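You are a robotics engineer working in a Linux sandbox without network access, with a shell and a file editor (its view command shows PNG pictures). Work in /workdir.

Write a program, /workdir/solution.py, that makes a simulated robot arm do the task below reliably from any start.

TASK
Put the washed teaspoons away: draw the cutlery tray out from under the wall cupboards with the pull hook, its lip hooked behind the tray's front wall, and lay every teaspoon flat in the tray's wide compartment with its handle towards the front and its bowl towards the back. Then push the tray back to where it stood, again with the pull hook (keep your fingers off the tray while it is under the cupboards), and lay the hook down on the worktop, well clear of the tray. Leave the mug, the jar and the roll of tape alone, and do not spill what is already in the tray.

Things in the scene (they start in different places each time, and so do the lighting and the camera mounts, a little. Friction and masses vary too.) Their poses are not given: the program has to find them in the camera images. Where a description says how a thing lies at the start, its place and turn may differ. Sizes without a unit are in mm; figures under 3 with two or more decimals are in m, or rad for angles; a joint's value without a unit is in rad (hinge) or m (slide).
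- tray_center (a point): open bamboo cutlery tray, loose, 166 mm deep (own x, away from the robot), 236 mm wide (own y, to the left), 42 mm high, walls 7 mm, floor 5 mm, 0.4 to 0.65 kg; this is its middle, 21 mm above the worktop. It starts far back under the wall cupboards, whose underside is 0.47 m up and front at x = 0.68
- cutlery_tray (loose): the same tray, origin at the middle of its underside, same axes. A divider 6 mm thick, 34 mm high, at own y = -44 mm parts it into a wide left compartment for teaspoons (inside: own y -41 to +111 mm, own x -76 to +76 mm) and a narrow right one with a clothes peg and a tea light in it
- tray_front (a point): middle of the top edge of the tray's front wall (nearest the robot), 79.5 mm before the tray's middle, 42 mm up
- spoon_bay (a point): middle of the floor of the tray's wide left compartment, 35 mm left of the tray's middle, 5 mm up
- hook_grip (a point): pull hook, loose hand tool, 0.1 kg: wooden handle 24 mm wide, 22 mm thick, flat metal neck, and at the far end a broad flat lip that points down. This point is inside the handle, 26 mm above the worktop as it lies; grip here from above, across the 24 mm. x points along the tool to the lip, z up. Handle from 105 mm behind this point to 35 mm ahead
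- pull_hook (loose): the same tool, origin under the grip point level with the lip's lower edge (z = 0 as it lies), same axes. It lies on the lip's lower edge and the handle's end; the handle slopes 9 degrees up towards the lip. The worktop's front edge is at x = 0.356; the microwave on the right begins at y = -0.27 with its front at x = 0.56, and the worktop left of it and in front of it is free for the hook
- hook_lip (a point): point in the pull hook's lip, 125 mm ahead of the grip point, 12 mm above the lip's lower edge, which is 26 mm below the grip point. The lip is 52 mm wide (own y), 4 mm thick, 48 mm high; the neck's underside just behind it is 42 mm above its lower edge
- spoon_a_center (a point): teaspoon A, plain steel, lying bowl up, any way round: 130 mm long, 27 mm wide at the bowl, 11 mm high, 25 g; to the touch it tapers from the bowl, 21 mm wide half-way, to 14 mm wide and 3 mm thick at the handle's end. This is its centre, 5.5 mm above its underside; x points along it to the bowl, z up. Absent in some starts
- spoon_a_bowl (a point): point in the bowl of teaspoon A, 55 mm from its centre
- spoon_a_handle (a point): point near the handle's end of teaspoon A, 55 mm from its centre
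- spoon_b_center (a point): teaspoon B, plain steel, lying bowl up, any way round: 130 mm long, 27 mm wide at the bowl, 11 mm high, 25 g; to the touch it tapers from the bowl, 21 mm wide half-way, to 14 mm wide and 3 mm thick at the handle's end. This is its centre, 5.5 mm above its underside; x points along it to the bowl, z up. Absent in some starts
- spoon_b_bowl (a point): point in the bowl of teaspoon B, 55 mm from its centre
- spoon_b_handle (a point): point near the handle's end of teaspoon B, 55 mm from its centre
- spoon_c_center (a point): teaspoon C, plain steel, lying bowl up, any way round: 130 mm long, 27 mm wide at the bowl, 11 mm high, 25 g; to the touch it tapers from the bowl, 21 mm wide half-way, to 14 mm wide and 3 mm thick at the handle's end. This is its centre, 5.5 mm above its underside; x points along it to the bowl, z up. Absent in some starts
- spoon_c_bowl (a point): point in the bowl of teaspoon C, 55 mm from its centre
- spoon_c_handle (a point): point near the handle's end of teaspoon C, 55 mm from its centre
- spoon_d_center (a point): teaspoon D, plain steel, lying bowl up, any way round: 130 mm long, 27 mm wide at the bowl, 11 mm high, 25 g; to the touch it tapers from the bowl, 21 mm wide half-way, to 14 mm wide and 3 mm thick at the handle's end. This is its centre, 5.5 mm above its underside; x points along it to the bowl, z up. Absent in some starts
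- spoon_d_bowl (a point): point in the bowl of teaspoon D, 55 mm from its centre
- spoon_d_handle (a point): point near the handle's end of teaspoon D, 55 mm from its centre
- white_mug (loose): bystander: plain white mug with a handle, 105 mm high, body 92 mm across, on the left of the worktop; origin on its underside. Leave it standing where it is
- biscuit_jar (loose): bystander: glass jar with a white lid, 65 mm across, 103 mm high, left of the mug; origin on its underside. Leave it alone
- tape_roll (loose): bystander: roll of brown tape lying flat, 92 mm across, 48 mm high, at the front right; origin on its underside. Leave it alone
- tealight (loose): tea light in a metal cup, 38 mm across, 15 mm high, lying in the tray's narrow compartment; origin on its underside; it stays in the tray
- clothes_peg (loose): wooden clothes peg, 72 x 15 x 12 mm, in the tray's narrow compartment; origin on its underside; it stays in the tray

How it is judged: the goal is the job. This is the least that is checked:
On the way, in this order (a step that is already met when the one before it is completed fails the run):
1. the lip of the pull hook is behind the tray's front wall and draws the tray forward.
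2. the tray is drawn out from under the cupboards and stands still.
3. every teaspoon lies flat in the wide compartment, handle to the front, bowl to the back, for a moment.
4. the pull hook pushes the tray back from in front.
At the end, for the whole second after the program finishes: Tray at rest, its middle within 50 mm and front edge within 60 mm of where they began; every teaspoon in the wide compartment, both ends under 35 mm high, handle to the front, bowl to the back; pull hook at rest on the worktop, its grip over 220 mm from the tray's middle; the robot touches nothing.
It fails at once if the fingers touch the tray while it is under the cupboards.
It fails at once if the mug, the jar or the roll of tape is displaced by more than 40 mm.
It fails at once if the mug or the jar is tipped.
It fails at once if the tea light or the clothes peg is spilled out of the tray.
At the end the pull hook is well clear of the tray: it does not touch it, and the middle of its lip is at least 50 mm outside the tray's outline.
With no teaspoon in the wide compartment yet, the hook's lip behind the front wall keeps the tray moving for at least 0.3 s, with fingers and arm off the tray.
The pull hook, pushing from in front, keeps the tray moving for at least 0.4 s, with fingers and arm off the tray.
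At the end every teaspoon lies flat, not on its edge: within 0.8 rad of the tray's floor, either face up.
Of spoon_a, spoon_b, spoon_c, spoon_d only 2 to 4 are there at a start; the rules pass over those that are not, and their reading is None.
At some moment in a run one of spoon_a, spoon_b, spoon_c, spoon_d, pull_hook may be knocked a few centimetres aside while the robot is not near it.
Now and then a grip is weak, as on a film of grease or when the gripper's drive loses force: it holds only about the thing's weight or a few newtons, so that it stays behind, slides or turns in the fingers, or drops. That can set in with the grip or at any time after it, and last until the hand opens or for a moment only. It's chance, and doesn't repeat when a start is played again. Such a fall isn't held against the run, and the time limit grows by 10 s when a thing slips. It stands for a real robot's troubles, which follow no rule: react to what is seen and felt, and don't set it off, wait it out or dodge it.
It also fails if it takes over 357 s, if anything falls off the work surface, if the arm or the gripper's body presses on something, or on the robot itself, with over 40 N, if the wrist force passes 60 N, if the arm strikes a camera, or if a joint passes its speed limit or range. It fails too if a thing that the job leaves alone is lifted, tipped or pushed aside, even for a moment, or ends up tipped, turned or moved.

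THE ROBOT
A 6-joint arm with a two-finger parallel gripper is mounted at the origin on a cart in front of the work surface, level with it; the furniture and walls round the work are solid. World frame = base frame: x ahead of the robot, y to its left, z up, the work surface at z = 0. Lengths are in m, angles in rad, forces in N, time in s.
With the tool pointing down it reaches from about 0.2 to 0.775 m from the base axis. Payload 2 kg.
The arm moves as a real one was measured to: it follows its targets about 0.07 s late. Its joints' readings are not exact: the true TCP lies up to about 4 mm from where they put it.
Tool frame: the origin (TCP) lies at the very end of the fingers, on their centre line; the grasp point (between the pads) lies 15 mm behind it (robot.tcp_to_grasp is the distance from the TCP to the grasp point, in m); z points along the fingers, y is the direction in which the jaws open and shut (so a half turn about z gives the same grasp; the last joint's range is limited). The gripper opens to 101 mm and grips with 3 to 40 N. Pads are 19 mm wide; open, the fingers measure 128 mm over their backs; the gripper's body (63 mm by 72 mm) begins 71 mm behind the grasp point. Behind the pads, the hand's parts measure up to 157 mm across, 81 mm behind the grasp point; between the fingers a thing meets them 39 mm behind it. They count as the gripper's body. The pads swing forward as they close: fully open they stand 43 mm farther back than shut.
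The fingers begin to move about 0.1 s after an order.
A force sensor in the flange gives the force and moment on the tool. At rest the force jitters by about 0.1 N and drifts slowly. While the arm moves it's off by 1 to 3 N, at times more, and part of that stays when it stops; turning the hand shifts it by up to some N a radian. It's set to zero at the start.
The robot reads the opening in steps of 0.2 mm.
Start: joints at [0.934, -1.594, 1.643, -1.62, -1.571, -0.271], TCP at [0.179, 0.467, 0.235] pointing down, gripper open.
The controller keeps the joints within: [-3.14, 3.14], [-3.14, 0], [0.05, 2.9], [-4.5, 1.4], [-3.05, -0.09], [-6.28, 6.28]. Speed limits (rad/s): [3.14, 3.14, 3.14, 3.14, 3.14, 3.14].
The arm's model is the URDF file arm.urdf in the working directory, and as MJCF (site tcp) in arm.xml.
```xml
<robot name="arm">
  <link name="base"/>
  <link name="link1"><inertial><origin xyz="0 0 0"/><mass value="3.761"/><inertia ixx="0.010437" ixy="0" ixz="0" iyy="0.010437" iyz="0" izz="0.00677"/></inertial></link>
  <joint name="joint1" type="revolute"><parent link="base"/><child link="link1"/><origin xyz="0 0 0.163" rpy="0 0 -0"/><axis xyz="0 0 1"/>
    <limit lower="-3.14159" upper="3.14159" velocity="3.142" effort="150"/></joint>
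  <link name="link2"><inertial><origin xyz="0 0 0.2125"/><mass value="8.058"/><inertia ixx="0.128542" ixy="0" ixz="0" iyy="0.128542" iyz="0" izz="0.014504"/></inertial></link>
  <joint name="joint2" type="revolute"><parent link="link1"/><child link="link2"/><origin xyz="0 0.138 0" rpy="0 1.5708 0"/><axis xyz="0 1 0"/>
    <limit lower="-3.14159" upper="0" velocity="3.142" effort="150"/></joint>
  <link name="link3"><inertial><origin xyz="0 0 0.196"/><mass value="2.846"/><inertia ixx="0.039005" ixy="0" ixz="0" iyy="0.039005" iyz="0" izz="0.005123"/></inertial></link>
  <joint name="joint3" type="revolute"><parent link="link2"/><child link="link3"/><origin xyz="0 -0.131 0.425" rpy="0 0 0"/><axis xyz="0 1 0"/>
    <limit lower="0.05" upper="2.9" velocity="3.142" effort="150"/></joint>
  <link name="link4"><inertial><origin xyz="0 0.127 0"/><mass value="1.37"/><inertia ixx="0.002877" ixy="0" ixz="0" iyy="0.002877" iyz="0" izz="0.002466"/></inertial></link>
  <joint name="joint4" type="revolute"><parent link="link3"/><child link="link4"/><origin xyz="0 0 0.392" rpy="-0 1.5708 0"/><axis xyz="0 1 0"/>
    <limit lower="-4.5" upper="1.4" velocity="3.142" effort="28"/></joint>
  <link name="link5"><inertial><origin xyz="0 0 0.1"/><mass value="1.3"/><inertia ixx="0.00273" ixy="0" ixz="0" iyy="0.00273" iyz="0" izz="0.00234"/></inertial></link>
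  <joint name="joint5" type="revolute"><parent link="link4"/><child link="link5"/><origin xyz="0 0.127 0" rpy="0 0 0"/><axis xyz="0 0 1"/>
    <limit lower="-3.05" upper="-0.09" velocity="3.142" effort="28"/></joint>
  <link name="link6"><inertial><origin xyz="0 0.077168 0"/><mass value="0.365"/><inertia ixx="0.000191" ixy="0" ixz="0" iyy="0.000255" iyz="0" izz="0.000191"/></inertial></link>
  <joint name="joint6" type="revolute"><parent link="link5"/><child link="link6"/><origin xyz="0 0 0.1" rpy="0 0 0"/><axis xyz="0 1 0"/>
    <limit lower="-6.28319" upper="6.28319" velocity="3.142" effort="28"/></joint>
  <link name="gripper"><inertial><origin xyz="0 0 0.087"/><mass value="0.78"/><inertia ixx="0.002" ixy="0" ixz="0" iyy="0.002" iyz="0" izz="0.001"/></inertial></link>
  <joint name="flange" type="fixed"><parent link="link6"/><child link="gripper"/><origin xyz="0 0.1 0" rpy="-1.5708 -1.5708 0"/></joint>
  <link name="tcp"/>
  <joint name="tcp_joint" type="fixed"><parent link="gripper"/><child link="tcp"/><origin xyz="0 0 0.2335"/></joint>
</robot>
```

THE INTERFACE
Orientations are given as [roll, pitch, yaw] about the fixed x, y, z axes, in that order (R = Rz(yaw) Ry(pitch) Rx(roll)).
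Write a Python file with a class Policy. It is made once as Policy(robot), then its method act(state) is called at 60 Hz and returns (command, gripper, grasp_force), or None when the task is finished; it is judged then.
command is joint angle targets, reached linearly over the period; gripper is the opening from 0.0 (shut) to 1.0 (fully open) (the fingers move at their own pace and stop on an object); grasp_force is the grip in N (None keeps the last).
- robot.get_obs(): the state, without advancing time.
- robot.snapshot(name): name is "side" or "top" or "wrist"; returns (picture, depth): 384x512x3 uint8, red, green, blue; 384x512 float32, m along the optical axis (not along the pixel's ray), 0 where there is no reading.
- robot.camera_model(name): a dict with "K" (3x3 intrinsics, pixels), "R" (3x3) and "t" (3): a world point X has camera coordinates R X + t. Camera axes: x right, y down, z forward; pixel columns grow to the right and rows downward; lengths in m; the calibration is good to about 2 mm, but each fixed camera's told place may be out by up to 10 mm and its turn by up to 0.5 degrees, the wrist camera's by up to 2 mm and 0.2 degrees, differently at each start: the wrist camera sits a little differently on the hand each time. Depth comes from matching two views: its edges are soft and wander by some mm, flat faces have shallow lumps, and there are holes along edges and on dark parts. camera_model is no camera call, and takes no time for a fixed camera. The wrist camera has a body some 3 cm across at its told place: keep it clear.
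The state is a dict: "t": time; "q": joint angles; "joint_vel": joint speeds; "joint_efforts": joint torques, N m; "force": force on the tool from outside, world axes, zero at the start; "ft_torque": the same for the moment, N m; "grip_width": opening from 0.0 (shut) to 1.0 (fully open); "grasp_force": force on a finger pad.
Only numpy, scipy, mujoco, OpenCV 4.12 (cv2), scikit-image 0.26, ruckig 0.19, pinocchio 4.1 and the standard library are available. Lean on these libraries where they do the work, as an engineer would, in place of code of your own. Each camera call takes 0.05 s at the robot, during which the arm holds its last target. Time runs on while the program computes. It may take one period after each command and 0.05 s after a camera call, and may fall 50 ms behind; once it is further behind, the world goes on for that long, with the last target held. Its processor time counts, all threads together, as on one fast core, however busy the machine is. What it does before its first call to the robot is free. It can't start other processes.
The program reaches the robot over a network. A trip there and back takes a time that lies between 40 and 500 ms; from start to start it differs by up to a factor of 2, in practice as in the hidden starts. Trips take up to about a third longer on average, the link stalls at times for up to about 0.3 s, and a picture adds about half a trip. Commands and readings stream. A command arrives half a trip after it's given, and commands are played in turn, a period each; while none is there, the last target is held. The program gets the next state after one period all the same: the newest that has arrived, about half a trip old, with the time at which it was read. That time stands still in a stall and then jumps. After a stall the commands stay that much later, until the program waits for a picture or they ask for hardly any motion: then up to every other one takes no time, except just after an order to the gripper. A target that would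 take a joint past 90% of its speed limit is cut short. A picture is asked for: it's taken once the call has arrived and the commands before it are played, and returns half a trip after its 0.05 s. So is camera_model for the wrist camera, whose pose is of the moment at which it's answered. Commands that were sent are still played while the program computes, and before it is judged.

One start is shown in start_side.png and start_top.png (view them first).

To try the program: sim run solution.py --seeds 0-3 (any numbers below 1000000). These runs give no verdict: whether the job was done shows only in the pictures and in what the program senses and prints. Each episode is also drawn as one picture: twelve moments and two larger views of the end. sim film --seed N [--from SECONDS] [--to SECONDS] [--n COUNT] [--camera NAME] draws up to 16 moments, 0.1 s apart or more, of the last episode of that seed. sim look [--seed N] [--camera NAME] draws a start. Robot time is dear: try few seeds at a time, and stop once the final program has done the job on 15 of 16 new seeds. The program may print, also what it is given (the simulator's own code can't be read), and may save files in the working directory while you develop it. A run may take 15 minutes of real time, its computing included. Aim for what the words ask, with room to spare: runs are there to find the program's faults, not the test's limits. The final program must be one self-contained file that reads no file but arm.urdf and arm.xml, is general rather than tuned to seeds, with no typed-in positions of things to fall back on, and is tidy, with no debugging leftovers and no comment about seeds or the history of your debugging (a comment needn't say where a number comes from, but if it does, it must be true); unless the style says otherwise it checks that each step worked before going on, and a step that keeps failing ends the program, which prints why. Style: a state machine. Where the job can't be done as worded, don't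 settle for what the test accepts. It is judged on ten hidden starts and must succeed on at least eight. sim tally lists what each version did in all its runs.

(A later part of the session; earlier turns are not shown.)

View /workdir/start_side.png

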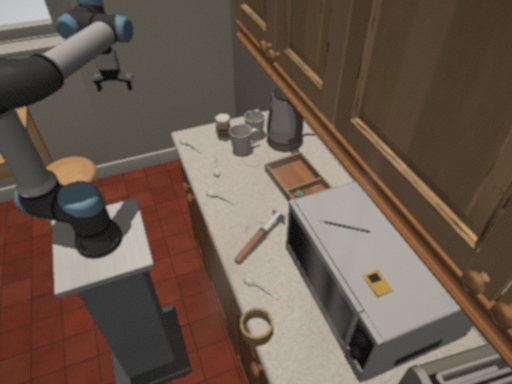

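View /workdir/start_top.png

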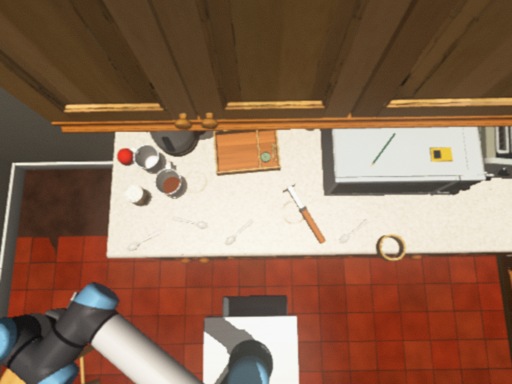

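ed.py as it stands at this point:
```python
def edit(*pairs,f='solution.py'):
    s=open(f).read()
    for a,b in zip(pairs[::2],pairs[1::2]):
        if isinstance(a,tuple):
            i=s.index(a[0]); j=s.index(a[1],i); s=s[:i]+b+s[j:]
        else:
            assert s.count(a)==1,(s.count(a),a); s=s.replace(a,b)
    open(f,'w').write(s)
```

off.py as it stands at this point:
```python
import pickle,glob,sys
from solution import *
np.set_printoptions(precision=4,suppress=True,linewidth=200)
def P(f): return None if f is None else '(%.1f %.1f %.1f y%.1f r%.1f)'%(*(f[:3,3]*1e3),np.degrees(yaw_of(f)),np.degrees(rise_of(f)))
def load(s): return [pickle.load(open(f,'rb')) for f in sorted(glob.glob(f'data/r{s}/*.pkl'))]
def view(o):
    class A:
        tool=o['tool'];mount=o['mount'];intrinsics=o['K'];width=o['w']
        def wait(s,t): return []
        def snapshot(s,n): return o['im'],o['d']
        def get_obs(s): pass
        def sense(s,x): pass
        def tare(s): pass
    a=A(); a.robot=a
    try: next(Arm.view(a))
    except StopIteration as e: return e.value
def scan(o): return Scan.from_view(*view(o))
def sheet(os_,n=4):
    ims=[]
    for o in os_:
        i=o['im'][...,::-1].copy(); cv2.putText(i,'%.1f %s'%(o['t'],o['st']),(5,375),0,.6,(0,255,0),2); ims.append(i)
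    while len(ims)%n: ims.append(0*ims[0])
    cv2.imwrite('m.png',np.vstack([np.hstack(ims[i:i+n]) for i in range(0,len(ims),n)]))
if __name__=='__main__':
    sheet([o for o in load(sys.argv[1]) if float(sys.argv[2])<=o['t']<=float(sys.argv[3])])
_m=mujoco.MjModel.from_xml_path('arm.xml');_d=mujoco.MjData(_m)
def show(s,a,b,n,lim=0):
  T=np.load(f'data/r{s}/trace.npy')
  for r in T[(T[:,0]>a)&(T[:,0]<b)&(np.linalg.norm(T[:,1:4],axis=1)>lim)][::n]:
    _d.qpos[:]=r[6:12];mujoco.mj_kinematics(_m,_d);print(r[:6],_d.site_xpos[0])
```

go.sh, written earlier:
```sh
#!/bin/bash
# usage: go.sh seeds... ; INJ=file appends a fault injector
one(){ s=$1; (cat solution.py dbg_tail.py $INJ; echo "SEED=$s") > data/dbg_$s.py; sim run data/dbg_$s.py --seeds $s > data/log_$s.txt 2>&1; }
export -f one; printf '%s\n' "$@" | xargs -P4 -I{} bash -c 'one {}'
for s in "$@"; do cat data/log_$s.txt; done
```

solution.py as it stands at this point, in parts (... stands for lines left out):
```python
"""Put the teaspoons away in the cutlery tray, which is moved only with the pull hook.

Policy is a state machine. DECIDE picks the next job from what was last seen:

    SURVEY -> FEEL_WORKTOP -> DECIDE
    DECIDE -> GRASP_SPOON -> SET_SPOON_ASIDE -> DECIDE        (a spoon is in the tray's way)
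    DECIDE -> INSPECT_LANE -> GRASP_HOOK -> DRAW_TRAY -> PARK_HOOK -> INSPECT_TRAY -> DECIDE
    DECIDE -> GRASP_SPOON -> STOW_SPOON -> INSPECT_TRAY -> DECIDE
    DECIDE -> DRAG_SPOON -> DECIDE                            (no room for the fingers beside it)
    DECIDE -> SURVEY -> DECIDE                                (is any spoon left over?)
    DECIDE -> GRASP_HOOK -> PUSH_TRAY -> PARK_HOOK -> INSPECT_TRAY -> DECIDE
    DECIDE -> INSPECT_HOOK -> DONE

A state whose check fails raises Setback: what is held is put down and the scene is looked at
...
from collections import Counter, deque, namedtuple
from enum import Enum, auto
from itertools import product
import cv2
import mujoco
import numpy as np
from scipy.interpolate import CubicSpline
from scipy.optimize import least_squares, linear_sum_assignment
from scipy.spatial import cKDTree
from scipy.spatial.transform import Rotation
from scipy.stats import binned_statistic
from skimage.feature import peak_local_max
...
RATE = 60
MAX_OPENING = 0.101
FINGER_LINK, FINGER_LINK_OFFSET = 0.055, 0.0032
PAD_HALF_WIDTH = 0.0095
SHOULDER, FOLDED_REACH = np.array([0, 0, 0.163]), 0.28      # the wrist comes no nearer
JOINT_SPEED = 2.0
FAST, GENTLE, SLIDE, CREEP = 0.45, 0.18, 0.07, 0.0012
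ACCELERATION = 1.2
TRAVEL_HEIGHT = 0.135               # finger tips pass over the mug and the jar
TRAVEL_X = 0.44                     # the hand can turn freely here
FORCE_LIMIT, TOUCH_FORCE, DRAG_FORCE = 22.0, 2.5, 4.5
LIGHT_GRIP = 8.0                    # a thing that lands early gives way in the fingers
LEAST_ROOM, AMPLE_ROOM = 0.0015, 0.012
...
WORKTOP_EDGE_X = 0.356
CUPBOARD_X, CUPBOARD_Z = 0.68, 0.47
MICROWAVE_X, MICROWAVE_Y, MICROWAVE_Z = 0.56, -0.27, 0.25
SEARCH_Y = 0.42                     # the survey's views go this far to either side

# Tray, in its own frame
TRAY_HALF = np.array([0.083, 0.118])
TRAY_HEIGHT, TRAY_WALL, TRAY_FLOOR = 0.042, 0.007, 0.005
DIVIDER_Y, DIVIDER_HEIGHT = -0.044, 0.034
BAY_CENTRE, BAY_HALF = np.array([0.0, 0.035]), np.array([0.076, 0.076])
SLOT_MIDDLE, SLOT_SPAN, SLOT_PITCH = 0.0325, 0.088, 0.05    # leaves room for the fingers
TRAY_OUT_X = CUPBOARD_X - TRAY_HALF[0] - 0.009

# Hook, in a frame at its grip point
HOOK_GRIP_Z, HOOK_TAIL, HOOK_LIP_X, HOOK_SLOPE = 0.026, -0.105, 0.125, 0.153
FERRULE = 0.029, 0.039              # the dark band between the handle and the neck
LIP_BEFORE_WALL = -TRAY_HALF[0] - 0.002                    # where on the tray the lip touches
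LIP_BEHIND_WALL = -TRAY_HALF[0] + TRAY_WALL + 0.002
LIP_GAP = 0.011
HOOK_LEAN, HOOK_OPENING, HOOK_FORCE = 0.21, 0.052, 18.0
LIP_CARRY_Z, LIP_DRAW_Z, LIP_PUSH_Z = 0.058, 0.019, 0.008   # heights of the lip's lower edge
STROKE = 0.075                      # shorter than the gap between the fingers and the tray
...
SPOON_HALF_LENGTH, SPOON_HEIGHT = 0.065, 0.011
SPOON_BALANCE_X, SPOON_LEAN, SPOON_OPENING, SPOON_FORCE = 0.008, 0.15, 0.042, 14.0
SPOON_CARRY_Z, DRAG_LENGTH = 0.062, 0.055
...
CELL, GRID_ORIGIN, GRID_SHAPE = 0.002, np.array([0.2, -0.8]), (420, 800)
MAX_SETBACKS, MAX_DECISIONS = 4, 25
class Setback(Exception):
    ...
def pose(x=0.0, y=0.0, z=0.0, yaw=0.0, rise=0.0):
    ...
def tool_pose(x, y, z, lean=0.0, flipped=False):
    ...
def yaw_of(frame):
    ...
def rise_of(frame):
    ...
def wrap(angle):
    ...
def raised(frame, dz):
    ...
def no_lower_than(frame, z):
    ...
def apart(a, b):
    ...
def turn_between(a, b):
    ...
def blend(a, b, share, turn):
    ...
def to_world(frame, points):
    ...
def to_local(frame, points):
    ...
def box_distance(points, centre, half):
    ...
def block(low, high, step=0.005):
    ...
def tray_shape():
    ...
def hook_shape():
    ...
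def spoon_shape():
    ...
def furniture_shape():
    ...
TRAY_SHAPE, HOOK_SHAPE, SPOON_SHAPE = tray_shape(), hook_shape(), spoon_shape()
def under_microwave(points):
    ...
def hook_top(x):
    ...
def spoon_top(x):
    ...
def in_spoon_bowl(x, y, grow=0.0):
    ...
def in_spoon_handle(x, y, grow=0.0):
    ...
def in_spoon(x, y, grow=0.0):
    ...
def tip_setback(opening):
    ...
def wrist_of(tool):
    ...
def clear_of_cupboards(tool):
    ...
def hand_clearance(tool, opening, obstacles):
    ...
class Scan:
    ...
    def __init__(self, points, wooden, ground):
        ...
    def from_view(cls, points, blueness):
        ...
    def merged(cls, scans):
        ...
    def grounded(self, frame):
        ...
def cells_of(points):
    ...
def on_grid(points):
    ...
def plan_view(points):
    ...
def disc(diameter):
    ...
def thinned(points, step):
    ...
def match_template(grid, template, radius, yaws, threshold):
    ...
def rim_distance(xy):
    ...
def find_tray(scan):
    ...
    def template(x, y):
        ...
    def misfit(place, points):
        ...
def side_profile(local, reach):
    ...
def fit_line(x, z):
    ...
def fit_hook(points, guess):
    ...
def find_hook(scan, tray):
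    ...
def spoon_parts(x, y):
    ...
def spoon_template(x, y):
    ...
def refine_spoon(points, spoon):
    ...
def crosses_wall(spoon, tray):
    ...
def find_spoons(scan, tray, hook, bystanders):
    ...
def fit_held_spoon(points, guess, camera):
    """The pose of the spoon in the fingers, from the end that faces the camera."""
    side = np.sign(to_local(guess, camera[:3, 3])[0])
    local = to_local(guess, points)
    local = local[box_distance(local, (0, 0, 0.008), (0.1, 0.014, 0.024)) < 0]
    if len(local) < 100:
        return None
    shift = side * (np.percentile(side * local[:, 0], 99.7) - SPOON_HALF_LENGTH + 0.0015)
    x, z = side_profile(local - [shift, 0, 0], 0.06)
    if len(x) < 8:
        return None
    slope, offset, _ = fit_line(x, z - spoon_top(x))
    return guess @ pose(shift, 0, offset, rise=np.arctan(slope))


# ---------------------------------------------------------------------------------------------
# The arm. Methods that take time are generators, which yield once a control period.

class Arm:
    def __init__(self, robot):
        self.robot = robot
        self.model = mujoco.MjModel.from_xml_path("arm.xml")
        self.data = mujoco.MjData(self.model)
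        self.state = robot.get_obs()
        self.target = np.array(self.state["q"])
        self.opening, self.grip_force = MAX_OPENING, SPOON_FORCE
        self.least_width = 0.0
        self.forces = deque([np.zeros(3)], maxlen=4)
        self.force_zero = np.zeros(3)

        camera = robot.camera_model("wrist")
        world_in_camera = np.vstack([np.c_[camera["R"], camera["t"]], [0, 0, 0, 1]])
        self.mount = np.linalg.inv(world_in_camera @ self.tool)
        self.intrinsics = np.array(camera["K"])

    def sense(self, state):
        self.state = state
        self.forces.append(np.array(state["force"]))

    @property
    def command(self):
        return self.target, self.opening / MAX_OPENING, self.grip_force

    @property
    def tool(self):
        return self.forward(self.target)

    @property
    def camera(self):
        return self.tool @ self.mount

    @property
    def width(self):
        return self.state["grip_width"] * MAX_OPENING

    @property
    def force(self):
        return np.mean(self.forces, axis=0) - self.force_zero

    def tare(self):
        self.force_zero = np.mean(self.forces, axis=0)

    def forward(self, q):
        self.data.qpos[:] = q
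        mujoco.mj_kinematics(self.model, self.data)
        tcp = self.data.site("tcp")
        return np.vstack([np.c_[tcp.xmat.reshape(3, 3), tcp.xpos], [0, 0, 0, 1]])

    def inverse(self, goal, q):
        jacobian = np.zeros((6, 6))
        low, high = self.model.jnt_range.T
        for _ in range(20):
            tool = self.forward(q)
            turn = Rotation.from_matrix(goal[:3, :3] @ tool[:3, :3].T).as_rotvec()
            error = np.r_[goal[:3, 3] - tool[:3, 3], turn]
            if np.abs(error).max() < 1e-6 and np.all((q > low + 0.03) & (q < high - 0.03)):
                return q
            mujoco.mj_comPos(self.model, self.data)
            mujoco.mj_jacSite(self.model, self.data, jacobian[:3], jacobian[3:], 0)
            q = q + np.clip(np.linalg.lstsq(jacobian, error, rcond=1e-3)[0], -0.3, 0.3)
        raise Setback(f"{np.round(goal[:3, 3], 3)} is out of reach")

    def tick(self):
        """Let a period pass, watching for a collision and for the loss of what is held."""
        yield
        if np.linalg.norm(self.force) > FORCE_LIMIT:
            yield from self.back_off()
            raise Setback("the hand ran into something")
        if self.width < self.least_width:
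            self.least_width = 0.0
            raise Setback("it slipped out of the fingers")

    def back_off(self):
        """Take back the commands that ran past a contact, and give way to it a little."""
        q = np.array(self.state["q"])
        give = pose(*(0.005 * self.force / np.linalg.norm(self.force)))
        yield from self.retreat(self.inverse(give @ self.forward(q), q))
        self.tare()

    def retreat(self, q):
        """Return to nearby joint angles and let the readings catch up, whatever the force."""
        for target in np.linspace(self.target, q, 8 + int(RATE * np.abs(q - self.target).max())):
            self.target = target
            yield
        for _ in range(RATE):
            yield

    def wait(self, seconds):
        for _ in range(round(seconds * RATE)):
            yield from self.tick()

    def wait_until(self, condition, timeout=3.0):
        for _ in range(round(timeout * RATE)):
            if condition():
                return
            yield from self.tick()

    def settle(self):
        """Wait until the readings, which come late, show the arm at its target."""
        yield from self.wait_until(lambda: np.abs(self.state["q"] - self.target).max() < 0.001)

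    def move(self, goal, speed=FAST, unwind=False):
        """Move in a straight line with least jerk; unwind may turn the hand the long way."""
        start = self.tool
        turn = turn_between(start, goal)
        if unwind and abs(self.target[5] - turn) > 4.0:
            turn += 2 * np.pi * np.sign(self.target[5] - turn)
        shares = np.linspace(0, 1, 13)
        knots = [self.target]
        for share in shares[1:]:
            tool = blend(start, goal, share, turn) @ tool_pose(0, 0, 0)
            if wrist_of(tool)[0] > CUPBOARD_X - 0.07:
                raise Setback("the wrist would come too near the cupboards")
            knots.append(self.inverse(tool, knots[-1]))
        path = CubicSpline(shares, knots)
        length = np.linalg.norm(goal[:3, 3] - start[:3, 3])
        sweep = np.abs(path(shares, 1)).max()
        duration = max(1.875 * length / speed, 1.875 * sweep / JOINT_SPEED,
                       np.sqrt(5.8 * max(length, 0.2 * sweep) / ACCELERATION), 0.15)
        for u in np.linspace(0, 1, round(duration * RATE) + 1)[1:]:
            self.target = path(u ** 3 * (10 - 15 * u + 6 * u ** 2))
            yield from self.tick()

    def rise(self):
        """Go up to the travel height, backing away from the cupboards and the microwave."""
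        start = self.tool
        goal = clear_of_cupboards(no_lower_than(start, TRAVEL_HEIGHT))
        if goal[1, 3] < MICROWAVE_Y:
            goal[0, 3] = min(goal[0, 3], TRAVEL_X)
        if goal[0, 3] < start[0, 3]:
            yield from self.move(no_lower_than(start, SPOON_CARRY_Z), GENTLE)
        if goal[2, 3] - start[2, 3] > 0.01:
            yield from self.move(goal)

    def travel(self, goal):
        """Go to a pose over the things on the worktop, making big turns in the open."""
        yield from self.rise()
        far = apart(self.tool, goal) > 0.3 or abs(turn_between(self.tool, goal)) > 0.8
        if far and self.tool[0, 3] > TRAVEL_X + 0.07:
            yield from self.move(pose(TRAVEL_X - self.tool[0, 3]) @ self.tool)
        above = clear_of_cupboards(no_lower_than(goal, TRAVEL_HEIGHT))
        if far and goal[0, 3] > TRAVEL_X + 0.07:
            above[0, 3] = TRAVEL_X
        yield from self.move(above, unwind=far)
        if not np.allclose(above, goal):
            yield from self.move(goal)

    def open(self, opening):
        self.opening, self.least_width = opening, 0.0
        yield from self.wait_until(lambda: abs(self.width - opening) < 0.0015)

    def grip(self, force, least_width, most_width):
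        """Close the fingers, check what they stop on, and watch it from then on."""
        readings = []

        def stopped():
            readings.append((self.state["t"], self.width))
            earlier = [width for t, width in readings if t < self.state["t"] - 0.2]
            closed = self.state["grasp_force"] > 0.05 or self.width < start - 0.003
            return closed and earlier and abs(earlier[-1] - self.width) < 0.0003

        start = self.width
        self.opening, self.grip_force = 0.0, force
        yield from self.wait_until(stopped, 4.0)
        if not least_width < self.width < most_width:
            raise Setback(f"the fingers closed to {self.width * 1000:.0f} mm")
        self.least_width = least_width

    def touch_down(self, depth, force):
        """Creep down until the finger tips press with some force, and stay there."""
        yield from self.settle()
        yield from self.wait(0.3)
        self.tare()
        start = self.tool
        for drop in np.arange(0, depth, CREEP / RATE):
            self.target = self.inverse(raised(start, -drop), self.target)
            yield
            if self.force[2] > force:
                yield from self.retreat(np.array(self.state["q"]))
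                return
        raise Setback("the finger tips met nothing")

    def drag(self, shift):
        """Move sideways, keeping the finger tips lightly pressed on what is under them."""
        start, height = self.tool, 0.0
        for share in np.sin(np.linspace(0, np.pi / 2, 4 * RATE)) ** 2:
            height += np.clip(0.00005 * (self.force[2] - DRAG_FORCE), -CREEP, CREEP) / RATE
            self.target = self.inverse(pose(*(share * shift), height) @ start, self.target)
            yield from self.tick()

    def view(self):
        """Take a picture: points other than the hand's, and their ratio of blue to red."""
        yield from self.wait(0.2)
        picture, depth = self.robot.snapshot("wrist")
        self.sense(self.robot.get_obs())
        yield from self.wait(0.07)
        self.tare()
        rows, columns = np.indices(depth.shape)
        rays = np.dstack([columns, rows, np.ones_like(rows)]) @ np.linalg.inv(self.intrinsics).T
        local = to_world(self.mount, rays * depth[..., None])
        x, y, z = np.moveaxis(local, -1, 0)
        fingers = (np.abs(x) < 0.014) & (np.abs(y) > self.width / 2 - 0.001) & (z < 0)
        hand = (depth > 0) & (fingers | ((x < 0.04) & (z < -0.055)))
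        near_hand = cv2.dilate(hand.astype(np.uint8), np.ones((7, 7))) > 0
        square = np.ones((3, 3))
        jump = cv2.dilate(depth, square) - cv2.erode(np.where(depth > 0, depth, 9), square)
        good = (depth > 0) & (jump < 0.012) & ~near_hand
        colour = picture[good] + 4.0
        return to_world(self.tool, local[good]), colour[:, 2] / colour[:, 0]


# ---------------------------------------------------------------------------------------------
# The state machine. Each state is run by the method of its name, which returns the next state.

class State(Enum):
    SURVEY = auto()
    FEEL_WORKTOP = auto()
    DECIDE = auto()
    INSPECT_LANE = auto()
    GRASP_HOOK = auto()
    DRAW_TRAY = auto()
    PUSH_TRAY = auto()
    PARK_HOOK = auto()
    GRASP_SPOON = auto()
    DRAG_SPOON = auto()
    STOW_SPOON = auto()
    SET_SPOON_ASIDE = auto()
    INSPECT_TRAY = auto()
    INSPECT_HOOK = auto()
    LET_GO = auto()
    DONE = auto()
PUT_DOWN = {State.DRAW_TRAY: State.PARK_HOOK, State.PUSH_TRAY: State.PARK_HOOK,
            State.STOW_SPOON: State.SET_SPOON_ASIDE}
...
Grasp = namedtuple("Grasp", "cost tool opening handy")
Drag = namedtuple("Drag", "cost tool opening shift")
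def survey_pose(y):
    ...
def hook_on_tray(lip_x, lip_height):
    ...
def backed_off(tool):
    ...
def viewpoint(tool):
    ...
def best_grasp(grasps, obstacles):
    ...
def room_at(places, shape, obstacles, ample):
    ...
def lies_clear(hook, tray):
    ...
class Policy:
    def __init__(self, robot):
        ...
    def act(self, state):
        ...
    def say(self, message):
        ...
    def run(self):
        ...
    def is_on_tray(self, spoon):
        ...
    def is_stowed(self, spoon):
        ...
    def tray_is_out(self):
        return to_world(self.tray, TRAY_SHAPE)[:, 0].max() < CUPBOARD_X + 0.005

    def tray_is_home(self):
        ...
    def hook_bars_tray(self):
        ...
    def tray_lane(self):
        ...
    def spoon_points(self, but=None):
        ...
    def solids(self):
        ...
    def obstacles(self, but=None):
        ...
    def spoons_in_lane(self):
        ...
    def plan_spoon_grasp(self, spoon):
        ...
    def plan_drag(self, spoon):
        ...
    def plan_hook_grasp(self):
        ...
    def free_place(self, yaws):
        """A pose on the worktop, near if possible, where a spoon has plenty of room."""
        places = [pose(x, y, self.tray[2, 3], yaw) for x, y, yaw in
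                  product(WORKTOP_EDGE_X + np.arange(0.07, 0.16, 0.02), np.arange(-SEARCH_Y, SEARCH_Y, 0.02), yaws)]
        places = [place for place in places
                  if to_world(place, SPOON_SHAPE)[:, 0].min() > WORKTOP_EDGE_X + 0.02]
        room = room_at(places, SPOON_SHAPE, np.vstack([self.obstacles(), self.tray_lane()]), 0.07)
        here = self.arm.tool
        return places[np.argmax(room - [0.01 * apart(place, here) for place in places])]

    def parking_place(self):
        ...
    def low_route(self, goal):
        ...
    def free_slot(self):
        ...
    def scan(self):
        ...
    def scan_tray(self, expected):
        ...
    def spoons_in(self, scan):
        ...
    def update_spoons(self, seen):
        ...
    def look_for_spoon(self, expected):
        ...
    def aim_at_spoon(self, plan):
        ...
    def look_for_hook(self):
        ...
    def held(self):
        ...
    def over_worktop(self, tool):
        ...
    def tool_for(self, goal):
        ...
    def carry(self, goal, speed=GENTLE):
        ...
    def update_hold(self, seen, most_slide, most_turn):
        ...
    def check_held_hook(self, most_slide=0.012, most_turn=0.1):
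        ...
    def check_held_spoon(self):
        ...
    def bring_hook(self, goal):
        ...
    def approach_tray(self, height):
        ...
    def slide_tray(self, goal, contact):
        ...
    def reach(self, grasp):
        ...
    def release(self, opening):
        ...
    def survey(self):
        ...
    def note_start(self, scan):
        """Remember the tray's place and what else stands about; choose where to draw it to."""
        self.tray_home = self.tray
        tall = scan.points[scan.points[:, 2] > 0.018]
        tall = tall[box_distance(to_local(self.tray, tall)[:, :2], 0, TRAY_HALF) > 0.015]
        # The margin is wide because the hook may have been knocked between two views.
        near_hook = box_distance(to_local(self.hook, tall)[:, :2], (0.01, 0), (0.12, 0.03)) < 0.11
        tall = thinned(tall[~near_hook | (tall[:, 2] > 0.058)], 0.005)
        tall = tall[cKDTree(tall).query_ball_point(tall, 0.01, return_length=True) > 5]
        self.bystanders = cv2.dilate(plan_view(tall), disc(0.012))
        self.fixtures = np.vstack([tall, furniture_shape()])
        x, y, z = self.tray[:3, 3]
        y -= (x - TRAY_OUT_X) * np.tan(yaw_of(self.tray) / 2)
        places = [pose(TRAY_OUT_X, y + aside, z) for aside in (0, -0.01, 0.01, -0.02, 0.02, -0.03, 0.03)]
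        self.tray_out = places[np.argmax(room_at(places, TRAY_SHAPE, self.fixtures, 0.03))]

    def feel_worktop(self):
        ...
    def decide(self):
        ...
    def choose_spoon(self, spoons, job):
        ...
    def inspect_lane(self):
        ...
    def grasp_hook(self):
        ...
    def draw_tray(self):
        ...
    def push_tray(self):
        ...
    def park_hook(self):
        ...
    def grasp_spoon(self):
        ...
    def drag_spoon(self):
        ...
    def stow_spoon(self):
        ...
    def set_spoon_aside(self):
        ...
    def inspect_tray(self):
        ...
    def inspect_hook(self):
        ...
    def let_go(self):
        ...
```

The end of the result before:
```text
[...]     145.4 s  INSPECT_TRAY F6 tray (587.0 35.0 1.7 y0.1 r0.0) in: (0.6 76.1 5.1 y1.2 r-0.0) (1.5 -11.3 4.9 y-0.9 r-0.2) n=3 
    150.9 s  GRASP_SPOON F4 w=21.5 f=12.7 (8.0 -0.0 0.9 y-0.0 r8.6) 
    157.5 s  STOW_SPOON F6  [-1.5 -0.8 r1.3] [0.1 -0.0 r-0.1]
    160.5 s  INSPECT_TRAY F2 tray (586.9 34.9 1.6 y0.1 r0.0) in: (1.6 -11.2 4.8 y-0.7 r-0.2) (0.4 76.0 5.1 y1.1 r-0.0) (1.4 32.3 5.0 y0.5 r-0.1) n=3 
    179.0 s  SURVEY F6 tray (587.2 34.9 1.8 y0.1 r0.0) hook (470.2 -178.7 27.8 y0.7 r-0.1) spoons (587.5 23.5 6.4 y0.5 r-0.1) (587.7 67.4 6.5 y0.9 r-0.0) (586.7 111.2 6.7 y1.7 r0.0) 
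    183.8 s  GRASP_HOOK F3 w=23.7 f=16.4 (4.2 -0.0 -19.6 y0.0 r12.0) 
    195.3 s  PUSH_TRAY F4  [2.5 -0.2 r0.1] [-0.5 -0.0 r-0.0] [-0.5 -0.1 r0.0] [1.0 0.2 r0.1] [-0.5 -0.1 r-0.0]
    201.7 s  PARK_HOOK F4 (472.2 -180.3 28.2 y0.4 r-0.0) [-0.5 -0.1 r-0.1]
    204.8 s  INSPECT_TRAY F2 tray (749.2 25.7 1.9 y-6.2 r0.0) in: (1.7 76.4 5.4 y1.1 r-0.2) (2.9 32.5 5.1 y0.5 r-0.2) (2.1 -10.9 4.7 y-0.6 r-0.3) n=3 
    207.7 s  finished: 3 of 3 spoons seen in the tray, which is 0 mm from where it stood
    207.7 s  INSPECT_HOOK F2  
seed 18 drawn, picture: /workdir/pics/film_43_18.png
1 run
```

```bash
cd /workdir; python - <<'E'
from ed import edit
edit("TRAY_HALF[0] - 0.009\n","TRAY_HALF[0] - 0.014\n","< CUPBOARD_X + 0.005","< CUPBOARD_X - 0.002",
("        places = [pose(x, y, self.tray[2, 3], yaw) for x, y, yaw in","        places = [place for"),"""        xs, ys = WORKTOP_EDGE_X + np.arange(0.07, 0.16, 0.02), np.arange(-SEARCH_Y, SEARCH_Y, 0.02)
        places = [pose(x, y, self.tray[2, 3], yaw) for x, y, yaw in product(xs, ys, yaws)]
""",
"        places = [pose(TRAY_OUT_X, y + aside, z) for aside in (0, -0.01, 0.01, -0.02, 0.02, -0.03, 0.03)]","        places = [pose(TRAY_OUT_X, y + aside, z) for aside in sorted(np.linspace(-0.04, 0.04, 9), key=abs)]")
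from off import *
o=[o for o in load(14) if o['st']=='STOW_SPOON'][0]; print(room_at([o['tray']],TRAY_SHAPE,o['fx'],.2))
E
for r in 1000-1001 1002-1003 1004-1005 1006-1007; do sim run solution.py --seeds $r > data/f_$r.txt 2>&1 & done; wait; cat data/f_100[0-6]*.txt
```

```text
[0.026]
seed 1000: ran (140.07 s, 4.32 s of it while the program computed)
  peaks (forces smoothed over 0.04 s; joint_speed as a share of its limit): {'wrist_N': 5.3, 'joint_speed': 0.59}
  printed:
    138.6 s  finished: 2 of 2 spoons seen in the tray, which is 1 mm from where it stood
seed 1001: ran (181.92 s, 5.51 s of it while the program computed)
  peaks (forces smoothed over 0.04 s; joint_speed as a share of its limit): {'wrist_N': 8.29, 'joint_speed': 0.63}
  printed:
     56.6 s  PARK_HOOK failed: it slipped out of the fingers
    180.4 s  finished: 4 of 4 spoons seen in the tray, which is 2 mm from where it stood
seed 1000 drawn, picture: /workdir/pics/film_53_1000.png
seed 1001 drawn, picture: /workdir/pics/film_53_1001.png
2 run
seed 1002: ran (169.36 s, 4.97 s of it while the program computed)
  peaks (forces smoothed over 0.04 s; joint_speed as a share of its limit): {'wrist_N': 6.62, 'joint_speed': 0.63}
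  printed:
    167.9 s  finished: 3 of 3 spoons seen in the tray, which is 0 mm from where it stood
seed 1003: ran (245.71 s, 10.73 s of it while the program computed)
  peaks (forces smoothed over 0.04 s; joint_speed as a share of its limit): {'wrist_N': 11.82, 'joint_speed': 0.6}
  printed:
     75.6 s  GRASP_SPOON failed: the spoon is not where it was expected
    167.1 s  DECIDE failed: there is no room for the fingers beside a spoon
    186.4 s  DECIDE failed: there is no room for the fingers beside a spoon
    205.6 s  DECIDE failed: there is no room for the fingers beside a spoon
    224.8 s  DECIDE failed: there is no room for the fingers beside a spoon
    244.0 s  DECIDE failed: there is no room for the fingers beside a spoon
    244.0 s  giving up, as DECIDE keeps failing
seed 1002 drawn, picture: /workdir/pics/film_51_1002.png
seed 1003 drawn, picture: /workdir/pics/film_51_1003.png
2 run
seed 1004: ran (147.97 s, 4.6 s of it while the program computed)
  peaks (forces smoothed over 0.04 s; joint_speed as a share of its limit): {'wrist_N': 7.17, 'joint_speed': 0.6}
  printed:
    146.5 s  finished: 3 of 3 spoons seen in the tray, which is 1 mm from where it stood
seed 1005: ran (138.46 s, 4.04 s of it while the program computed)
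  peaks (forces smoothed over 0.04 s; joint_speed as a share of its limit): {'wrist_N': 8.27, 'joint_speed': 0.62}
  printed:
    137.0 s  finished: 2 of 2 spoons seen in the tray, which is 2 mm from where it stood
seed 1004 drawn, picture: /workdir/pics/film_48_1004.png
seed 1005 drawn, picture: /workdir/pics/film_48_1005.png
2 run
seed 1006: ran (187.97 s, 6.09 s of it while the program computed)
  peaks (forces smoothed over 0.04 s; joint_speed as a share of its limit): {'wrist_N': 6.46, 'joint_speed': 0.61}
  printed:
     77.1 s  PARK_HOOK failed: it slipped out of the fingers
    186.6 s  finished: 3 of 3 spoons seen in the tray, which is 1 mm from where it stood
seed 1007: ran (183.39 s, 5.96 s of it while the program computed)
  peaks (forces smoothed over 0.04 s; joint_speed as a share of its limit): {'wrist_N': 7.69, 'joint_speed': 0.62}
  printed:
    182.0 s  finished: 4 of 4 spoons seen in the tray, which is 0 mm from where it stood
seed 1006 drawn, picture: /workdir/pics/film_49_1006.png
seed 1007 drawn, picture: /workdir/pics/film_49_1007.png
2 run
```

View /workdir/pics/film_51_1003.png

```bash
cd /workdir; ./go.sh 1003 1001 | cut -c1-250; python - <<'E'
from off import *
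show(1001,55.5,56.7,4)
E
```

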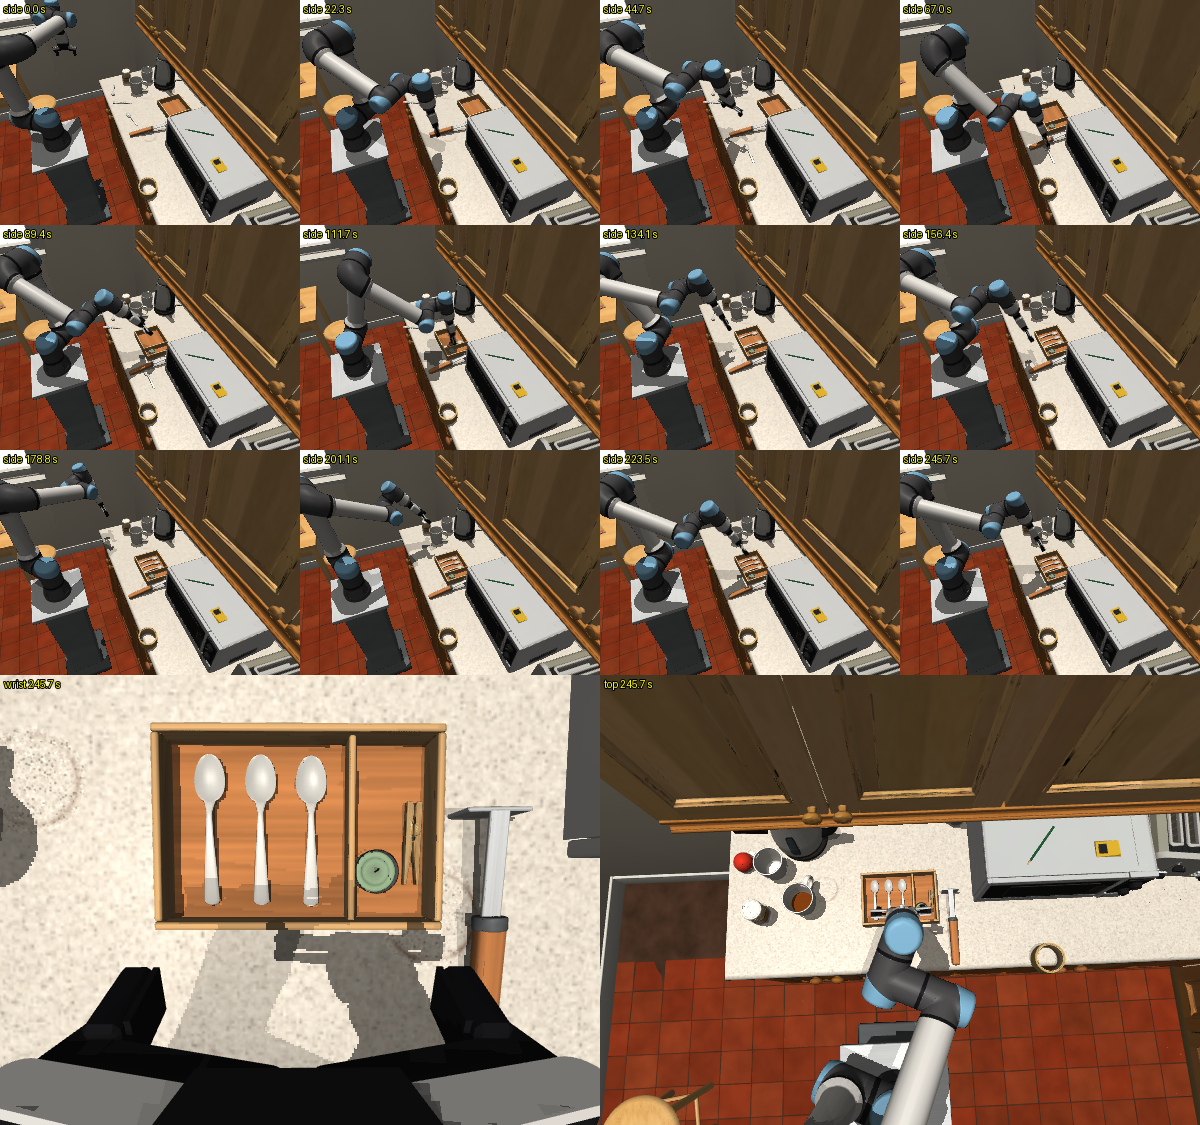

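```text
seed 1003: ran (233.37 s, 8.57 s of it while the program computed)
  peaks (forces smoothed over 0.04 s; joint_speed as a share of its limit): {'wrist_N': 14.6, 'joint_speed': 0.6}
  printed:
     18.6 s  SURVEY F5 tray (751.3 -33.5 0.8 y2.1 r0.0) hook (506.2 -131.0 27.0 y-8.5 r-0.3) spoons (428.0 341.7 0.6 y-109.4 r0.0) (458.1 12.0 -0.2 y103.0 r0.0) (445.9 183.7 -0.1 y155.7 r0.0) 
     31.0 s  FEEL_WORKTOP F14 -0.5 
     36.4 s  GRASP_SPOON F7 w=21.5 f=12.3 (8.0 -0.0 0.9 y-0.0 r8.6) 
     42.8 s  SET_SPOON_ASIDE F5  
     46.3 s  INSPECT_LANE F4  
     50.1 s  GRASP_HOOK F3 w=23.7 f=16.0 (4.2 0.0 -19.6 y0.0 r12.0) 
     62.1 s  DRAW_TRAY F4  [-0.5 0.8 r0.0] [2.5 0.4 r0.0] [-0.5 -0.0 r-0.1] [-0.5 -0.1 r0.0] [-0.5 0.0 r-0.0] [-0.5 -0.1 r0.0]
     69.4 s  PARK_HOOK F4 (473.8 -210.0 28.2 y-0.1 r-0.3) [-0.5 -0.1 r-0.0]
     71.7 s  INSPECT_TRAY F3 tray (584.0 -36.0 1.0 y0.1 r0.0) in:  n=3 
     75.9 s  GRASP_SPOON failed: the spoon is not where it was expected
     76.5 s  LET_GO F0  
     97.3 s  SURVEY F4 tray (584.0 -36.1 1.0 y-0.1 r0.0) hook (472.9 -209.4 27.6 y0.1 r-0.2) spoons (428.1 342.3 1.0 y-109.3 r0.0) (463.3 -287.4 0.6 y92.7 r0.0) (382.1 213.2 0.4 y155.2 r0.0) 
    104.4 s  GRASP_SPOON F5 w=21.1 f=11.9 (8.0 -0.0 0.9 y-0.0 r8.6) 
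    112.4 s  STOW_SPOON F3  [2.2 0.2 r0.8] [0.6 -0.1 r-0.2]
    115.2 s  INSPECT_TRAY F4 tray (584.0 -36.0 1.0 y-0.1 r0.0) in: (0.5 -11.1 5.0 y-0.1 r-0.1) n=3 
    121.9 s  GRASP_SPOON F8 w=21.3 f=12.1 (8.0 -0.0 0.9 y-0.0 r8.6) 
    129.8 s  STOW_SPOON F6  [0.4 0.3 r0.9] [0.5 -0.1 r-0.1]
    132.6 s  INSPECT_TRAY F3 tray (584.1 -36.0 0.9 y0.1 r0.0) in: (1.2 77.5 5.3 y0.5 r0.1) (0.3 -11.2 4.9 y-0.1 r-0.1) n=3 
    140.0 s  GRASP_SPOON F6 w=21.5 f=12.5 (8.0 -0.0 0.9 y-0.0 r8.6) 
    148.3 s  STOW_SPOON F4  [-1.6 0.3 r0.9] [0.6 -0.1 r-0.3]
    151.1 s  INSPECT_TRAY F2 tray (584.0 -36.1 0.9 y0.0 r0.0) in: (1.4 77.5 5.3 y0.5 r0.2) (1.3 33.4 5.3 y-0.1 r0.1) (-0.0 -11.0 4.9 y-0.3 r-0.2) n=3 
    166.5 s  SURVEY F3 tray (583.8 -36.2 0.9 y-0.1 r0.0) hook (476.6 -200.2 27.6 y-1.0 r-0.2) spoons (583.8 -47.0 5.5 y-0.0 r0.0) (584.9 -3.0 5.8 y0.7 r0.0) (585.0 41.2 5.9 y1.2 r-0.1) (549.0 77.0 25.4 y-179.6 r-1.3) 
    167.2 s  DECIDE failed: there is no room for the fingers beside a spoon
    170.6 s  LET_GO F0  
    185.7 s  SURVEY F5 tray (583.7 -36.2 0.8 y-0.1 r0.0) hook (475.3 -200.1 27.5 y-1.0 r-0.2) spoons (584.0 -47.0 5.5 y-0.0 r0.0) (584.2 41.2 5.8 y1.1 r-0.1) (584.8 -3.0 5.8 y0.5 r0.0) (594.8 77.2 25.9 y-180.0 r1.3) 
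    186.5 s  DECIDE failed: there is no room for the fingers beside a spoon
    189.9 s  LET_GO F0  
    204.9 s  SURVEY F4 tray (583.8 -36.2 0.9 y-0.0 r0.0) hook (475.7 -200.2 27.6 y-1.0 r-0.1) spoons (583.8 -47.0 5.6 y0.1 r-0.1) (584.8 -3.0 5.8 y0.7 r-0.1) (584.6 41.3 5.9 y1.2 r0.0) 
    209.9 s  GRASP_HOOK F3 w=23.7 f=16.2 (4.2 -0.0 -19.6 y-0.0 r12.0) 
    221.1 s  PUSH_TRAY F3  [-0.5 0.8 r0.0] [-0.5 -0.0 r0.0] [-0.5 -0.1 r0.1] [-0.5 -0.1 r0.0] [2.5 0.3 r-0.0]
    227.1 s  PARK_HOOK F7 (471.8 -204.6 28.0 y0.1 r-0.1) [-0.5 -0.0 r-0.1]
    229.7 s  INSPECT_TRAY F6 tray (752.3 -33.2 1.0 y2.3 r0.0) in: (3.2 33.5 5.4 y-0.0 r-0.0) (1.9 -11.0 4.9 y-0.1 r-0.1) (2.9 77.7 5.5 y0.7 r0.0) n=3 
    231.9 s  finished: 3 of 4 spoons seen in the tray, which is 1 mm from where it stood
    231.9 s  INSPECT_HOOK F3  
seed 1003 drawn, picture: /workdir/pics/film_54_1003.png
1 run
seed 1001: ran (172.57 s, 5.58 s of it while the program computed)
  peaks (forces smoothed over 0.04 s; joint_speed as a share of its limit): {'wrist_N': 7.73, 'joint_speed': 0.62}
  printed:
     18.9 s  SURVEY F4 tray (742.1 -17.9 3.5 y4.5 r0.0) hook (493.8 -168.2 30.0 y4.5 r-0.2) spoons (440.2 -343.5 4.3 y69.8 r0.0) (477.4 423.0 4.2 y134.2 r0.0) (431.0 36.7 3.0 y-81.1 r0.0) (466.9 202.0 3.3 y2.1 r0.0) 
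     33.7 s  FEEL_WORKTOP F8 2.1 
     36.4 s  INSPECT_LANE F2  
     40.6 s  GRASP_HOOK F3 w=23.7 f=16.2 (4.2 0.0 -19.6 y0.0 r12.0) 
     53.0 s  DRAW_TRAY F2  [2.5 -0.2 r-0.1] [-0.5 -0.1 r-0.0] [-0.5 -0.1 r-0.0] [-0.5 -0.1 r0.0] [2.5 0.4 r0.0] [-0.5 -0.1 r-0.0]
     60.5 s  PARK_HOOK F3 (472.4 -201.0 28.4 y0.5 r-0.1) [-0.5 -0.1 r-0.0]
     62.8 s  INSPECT_TRAY F2 tray (582.2 -23.6 1.6 y0.4 r0.0) in:  n=4 
     69.0 s  GRASP_SPOON F6 w=21.5 f=12.7 (8.0 0.0 0.9 y-0.0 r8.6) 
     76.2 s  STOW_SPOON F5  [-0.5 -0.8 r0.5] [-0.5 -0.1 r-0.0]
     79.0 s  INSPECT_TRAY F3 tray (582.3 -23.5 1.6 y0.3 r0.0) in: (0.8 -12.1 4.9 y-0.8 r-0.0) n=4 
     84.8 s  GRASP_SPOON F3 w=21.5 f=12.7 (8.0 -0.0 0.9 y-0.0 r8.6) 
     91.4 s  STOW_SPOON F2  [-1.4 -0.5 r0.9] [0.4 -0.2 r-0.2]
     94.4 s  INSPECT_TRAY F2 tray (582.3 -23.5 1.6 y0.3 r0.0) in: (1.0 75.6 5.1 y-0.5 r-0.3) (0.7 -12.2 5.0 y-0.8 r0.0) n=4 
    100.8 s  GRASP_SPOON F6 w=21.5 f=12.7 (8.0 -0.0 0.9 y-0.0 r8.6) 
    108.6 s  STOW_SPOON F4  [-1.8 -0.8 r0.5] [0.2 0.0 r0.2]
    111.4 s  INSPECT_TRAY F3 tray (582.3 -23.5 1.6 y0.4 r0.0) in: (1.1 75.6 5.3 y-0.8 r-0.1) (0.8 16.9 4.8 y-0.6 r-0.0) (0.8 -12.1 4.9 y-0.7 r-0.0) n=4 
    117.3 s  GRASP_SPOON F6 w=21.5 f=12.7 (8.0 -0.0 0.9 y-0.0 r8.6) 
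    124.5 s  STOW_SPOON F6  [-1.8 -0.9 r0.6] [0.4 0.1 r0.1]
    127.2 s  INSPECT_TRAY F3 tray (582.4 -23.5 1.6 y0.4 r0.0) in: (1.3 75.6 5.2 y-0.7 r-0.1) (0.7 -11.9 5.0 y-0.6 r-0.0) (0.7 17.2 4.9 y-0.1 r-0.0) (0.9 46.1 5.2 y-0.0 r-0.0) n=4 
    143.2 s  SURVEY F5 tray (582.4 -23.7 1.6 y0.4 r0.0) hook (472.2 -200.3 28.5 y0.7 r-0.2) spoons (581.8 -35.3 6.4 y0.3 r0.1) (582.1 52.1 6.5 y-0.5 r0.0) (582.3 -6.6 6.4 y0.9 r0.1) (582.2 22.5 6.4 y1.1 r-0.1) 
    148.1 s  GRASP_HOOK F2 w=23.7 f=16.2 (4.2 -0.0 -19.6 y0.0 r12.0) 
    159.6 s  PUSH_TRAY F3  [-0.5 -0.6 r-0.1] [2.5 0.4 r0.0] [-0.5 -0.1 r-0.0] [-0.5 -0.1 r0.1] [-0.5 -0.1 r-0.0]
    165.5 s  PARK_HOOK F4 (472.1 -201.1 28.1 y0.4 r0.0) [-0.5 -0.1 r0.0]
    168.2 s  INSPECT_TRAY F2 tray (740.8 -17.3 1.7 y5.0 r0.0) in: (2.3 75.8 5.2 y-0.5 r-0.2) (2.7 -11.7 5.0 y-0.8 r-0.1) (2.8 46.2 5.1 y-0.2 r-0.0) (2.3 17.2 5.0 y-0.6 r0.1) n=4 
    171.1 s  finished: 4 of 4 spoons seen in the tray, which is 1 mm from where it stood
    171.1 s  INSPECT_HOOK F3  
seed 1001 drawn, picture: /workdir/pics/film_55_1001.png
1 run
[55.5083 -1.5608 -0.4724  0.2385  0.0237 16.3301] [ 0.4707 -0.1924  0.0666]
[55.5667 -1.2103 -0.8318  0.0801  0.0237 16.3305] [ 0.472  -0.1953  0.0666]
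[55.6333 -1.6025  0.239   0.317   0.0237 16.3303] [ 0.4731 -0.1976  0.0666]
[56.     -1.5424 -0.5882  0.174   0.0237 16.3313] [ 0.4741 -0.2     0.0667]
[56.1083  0.0257 -0.0425 -0.0146  0.0237 16.3303] [ 0.4741 -0.2     0.0667]
[56.15    0.104  -0.0294 -0.0354  0.0237 16.3314] [ 0.4741 -0.2     0.0666]
[56.2333  0.0784  0.0084  0.0837  0.0237 16.3319] [ 0.4741 -0.1999  0.0666]
[56.3083  0.0653 -0.0646  0.1869  0.0237 11.1939] [ 0.4741 -0.1999  0.0667]
[56.375   0.1932  0.0487  0.1573  0.0237 11.194 ] [ 0.4741 -0.1999  0.0666]
[56.4333  0.0124  0.1362  0.1679  0.0237 11.1943] [ 0.4741 -0.1999  0.0665]
[56.5    -0.1173  0.2828  0.3353  0.0237 11.1942] [ 0.4742 -0.2     0.066 ]
[56.5583 -0.624   0.2261  1.0016  0.0237 11.1939] [ 0.4742 -0.2     0.0651]
[56.6333 -0.4235  0.4728  0.7608  0.0237 11.1935] [ 0.4742 -0.2     0.0634]
```

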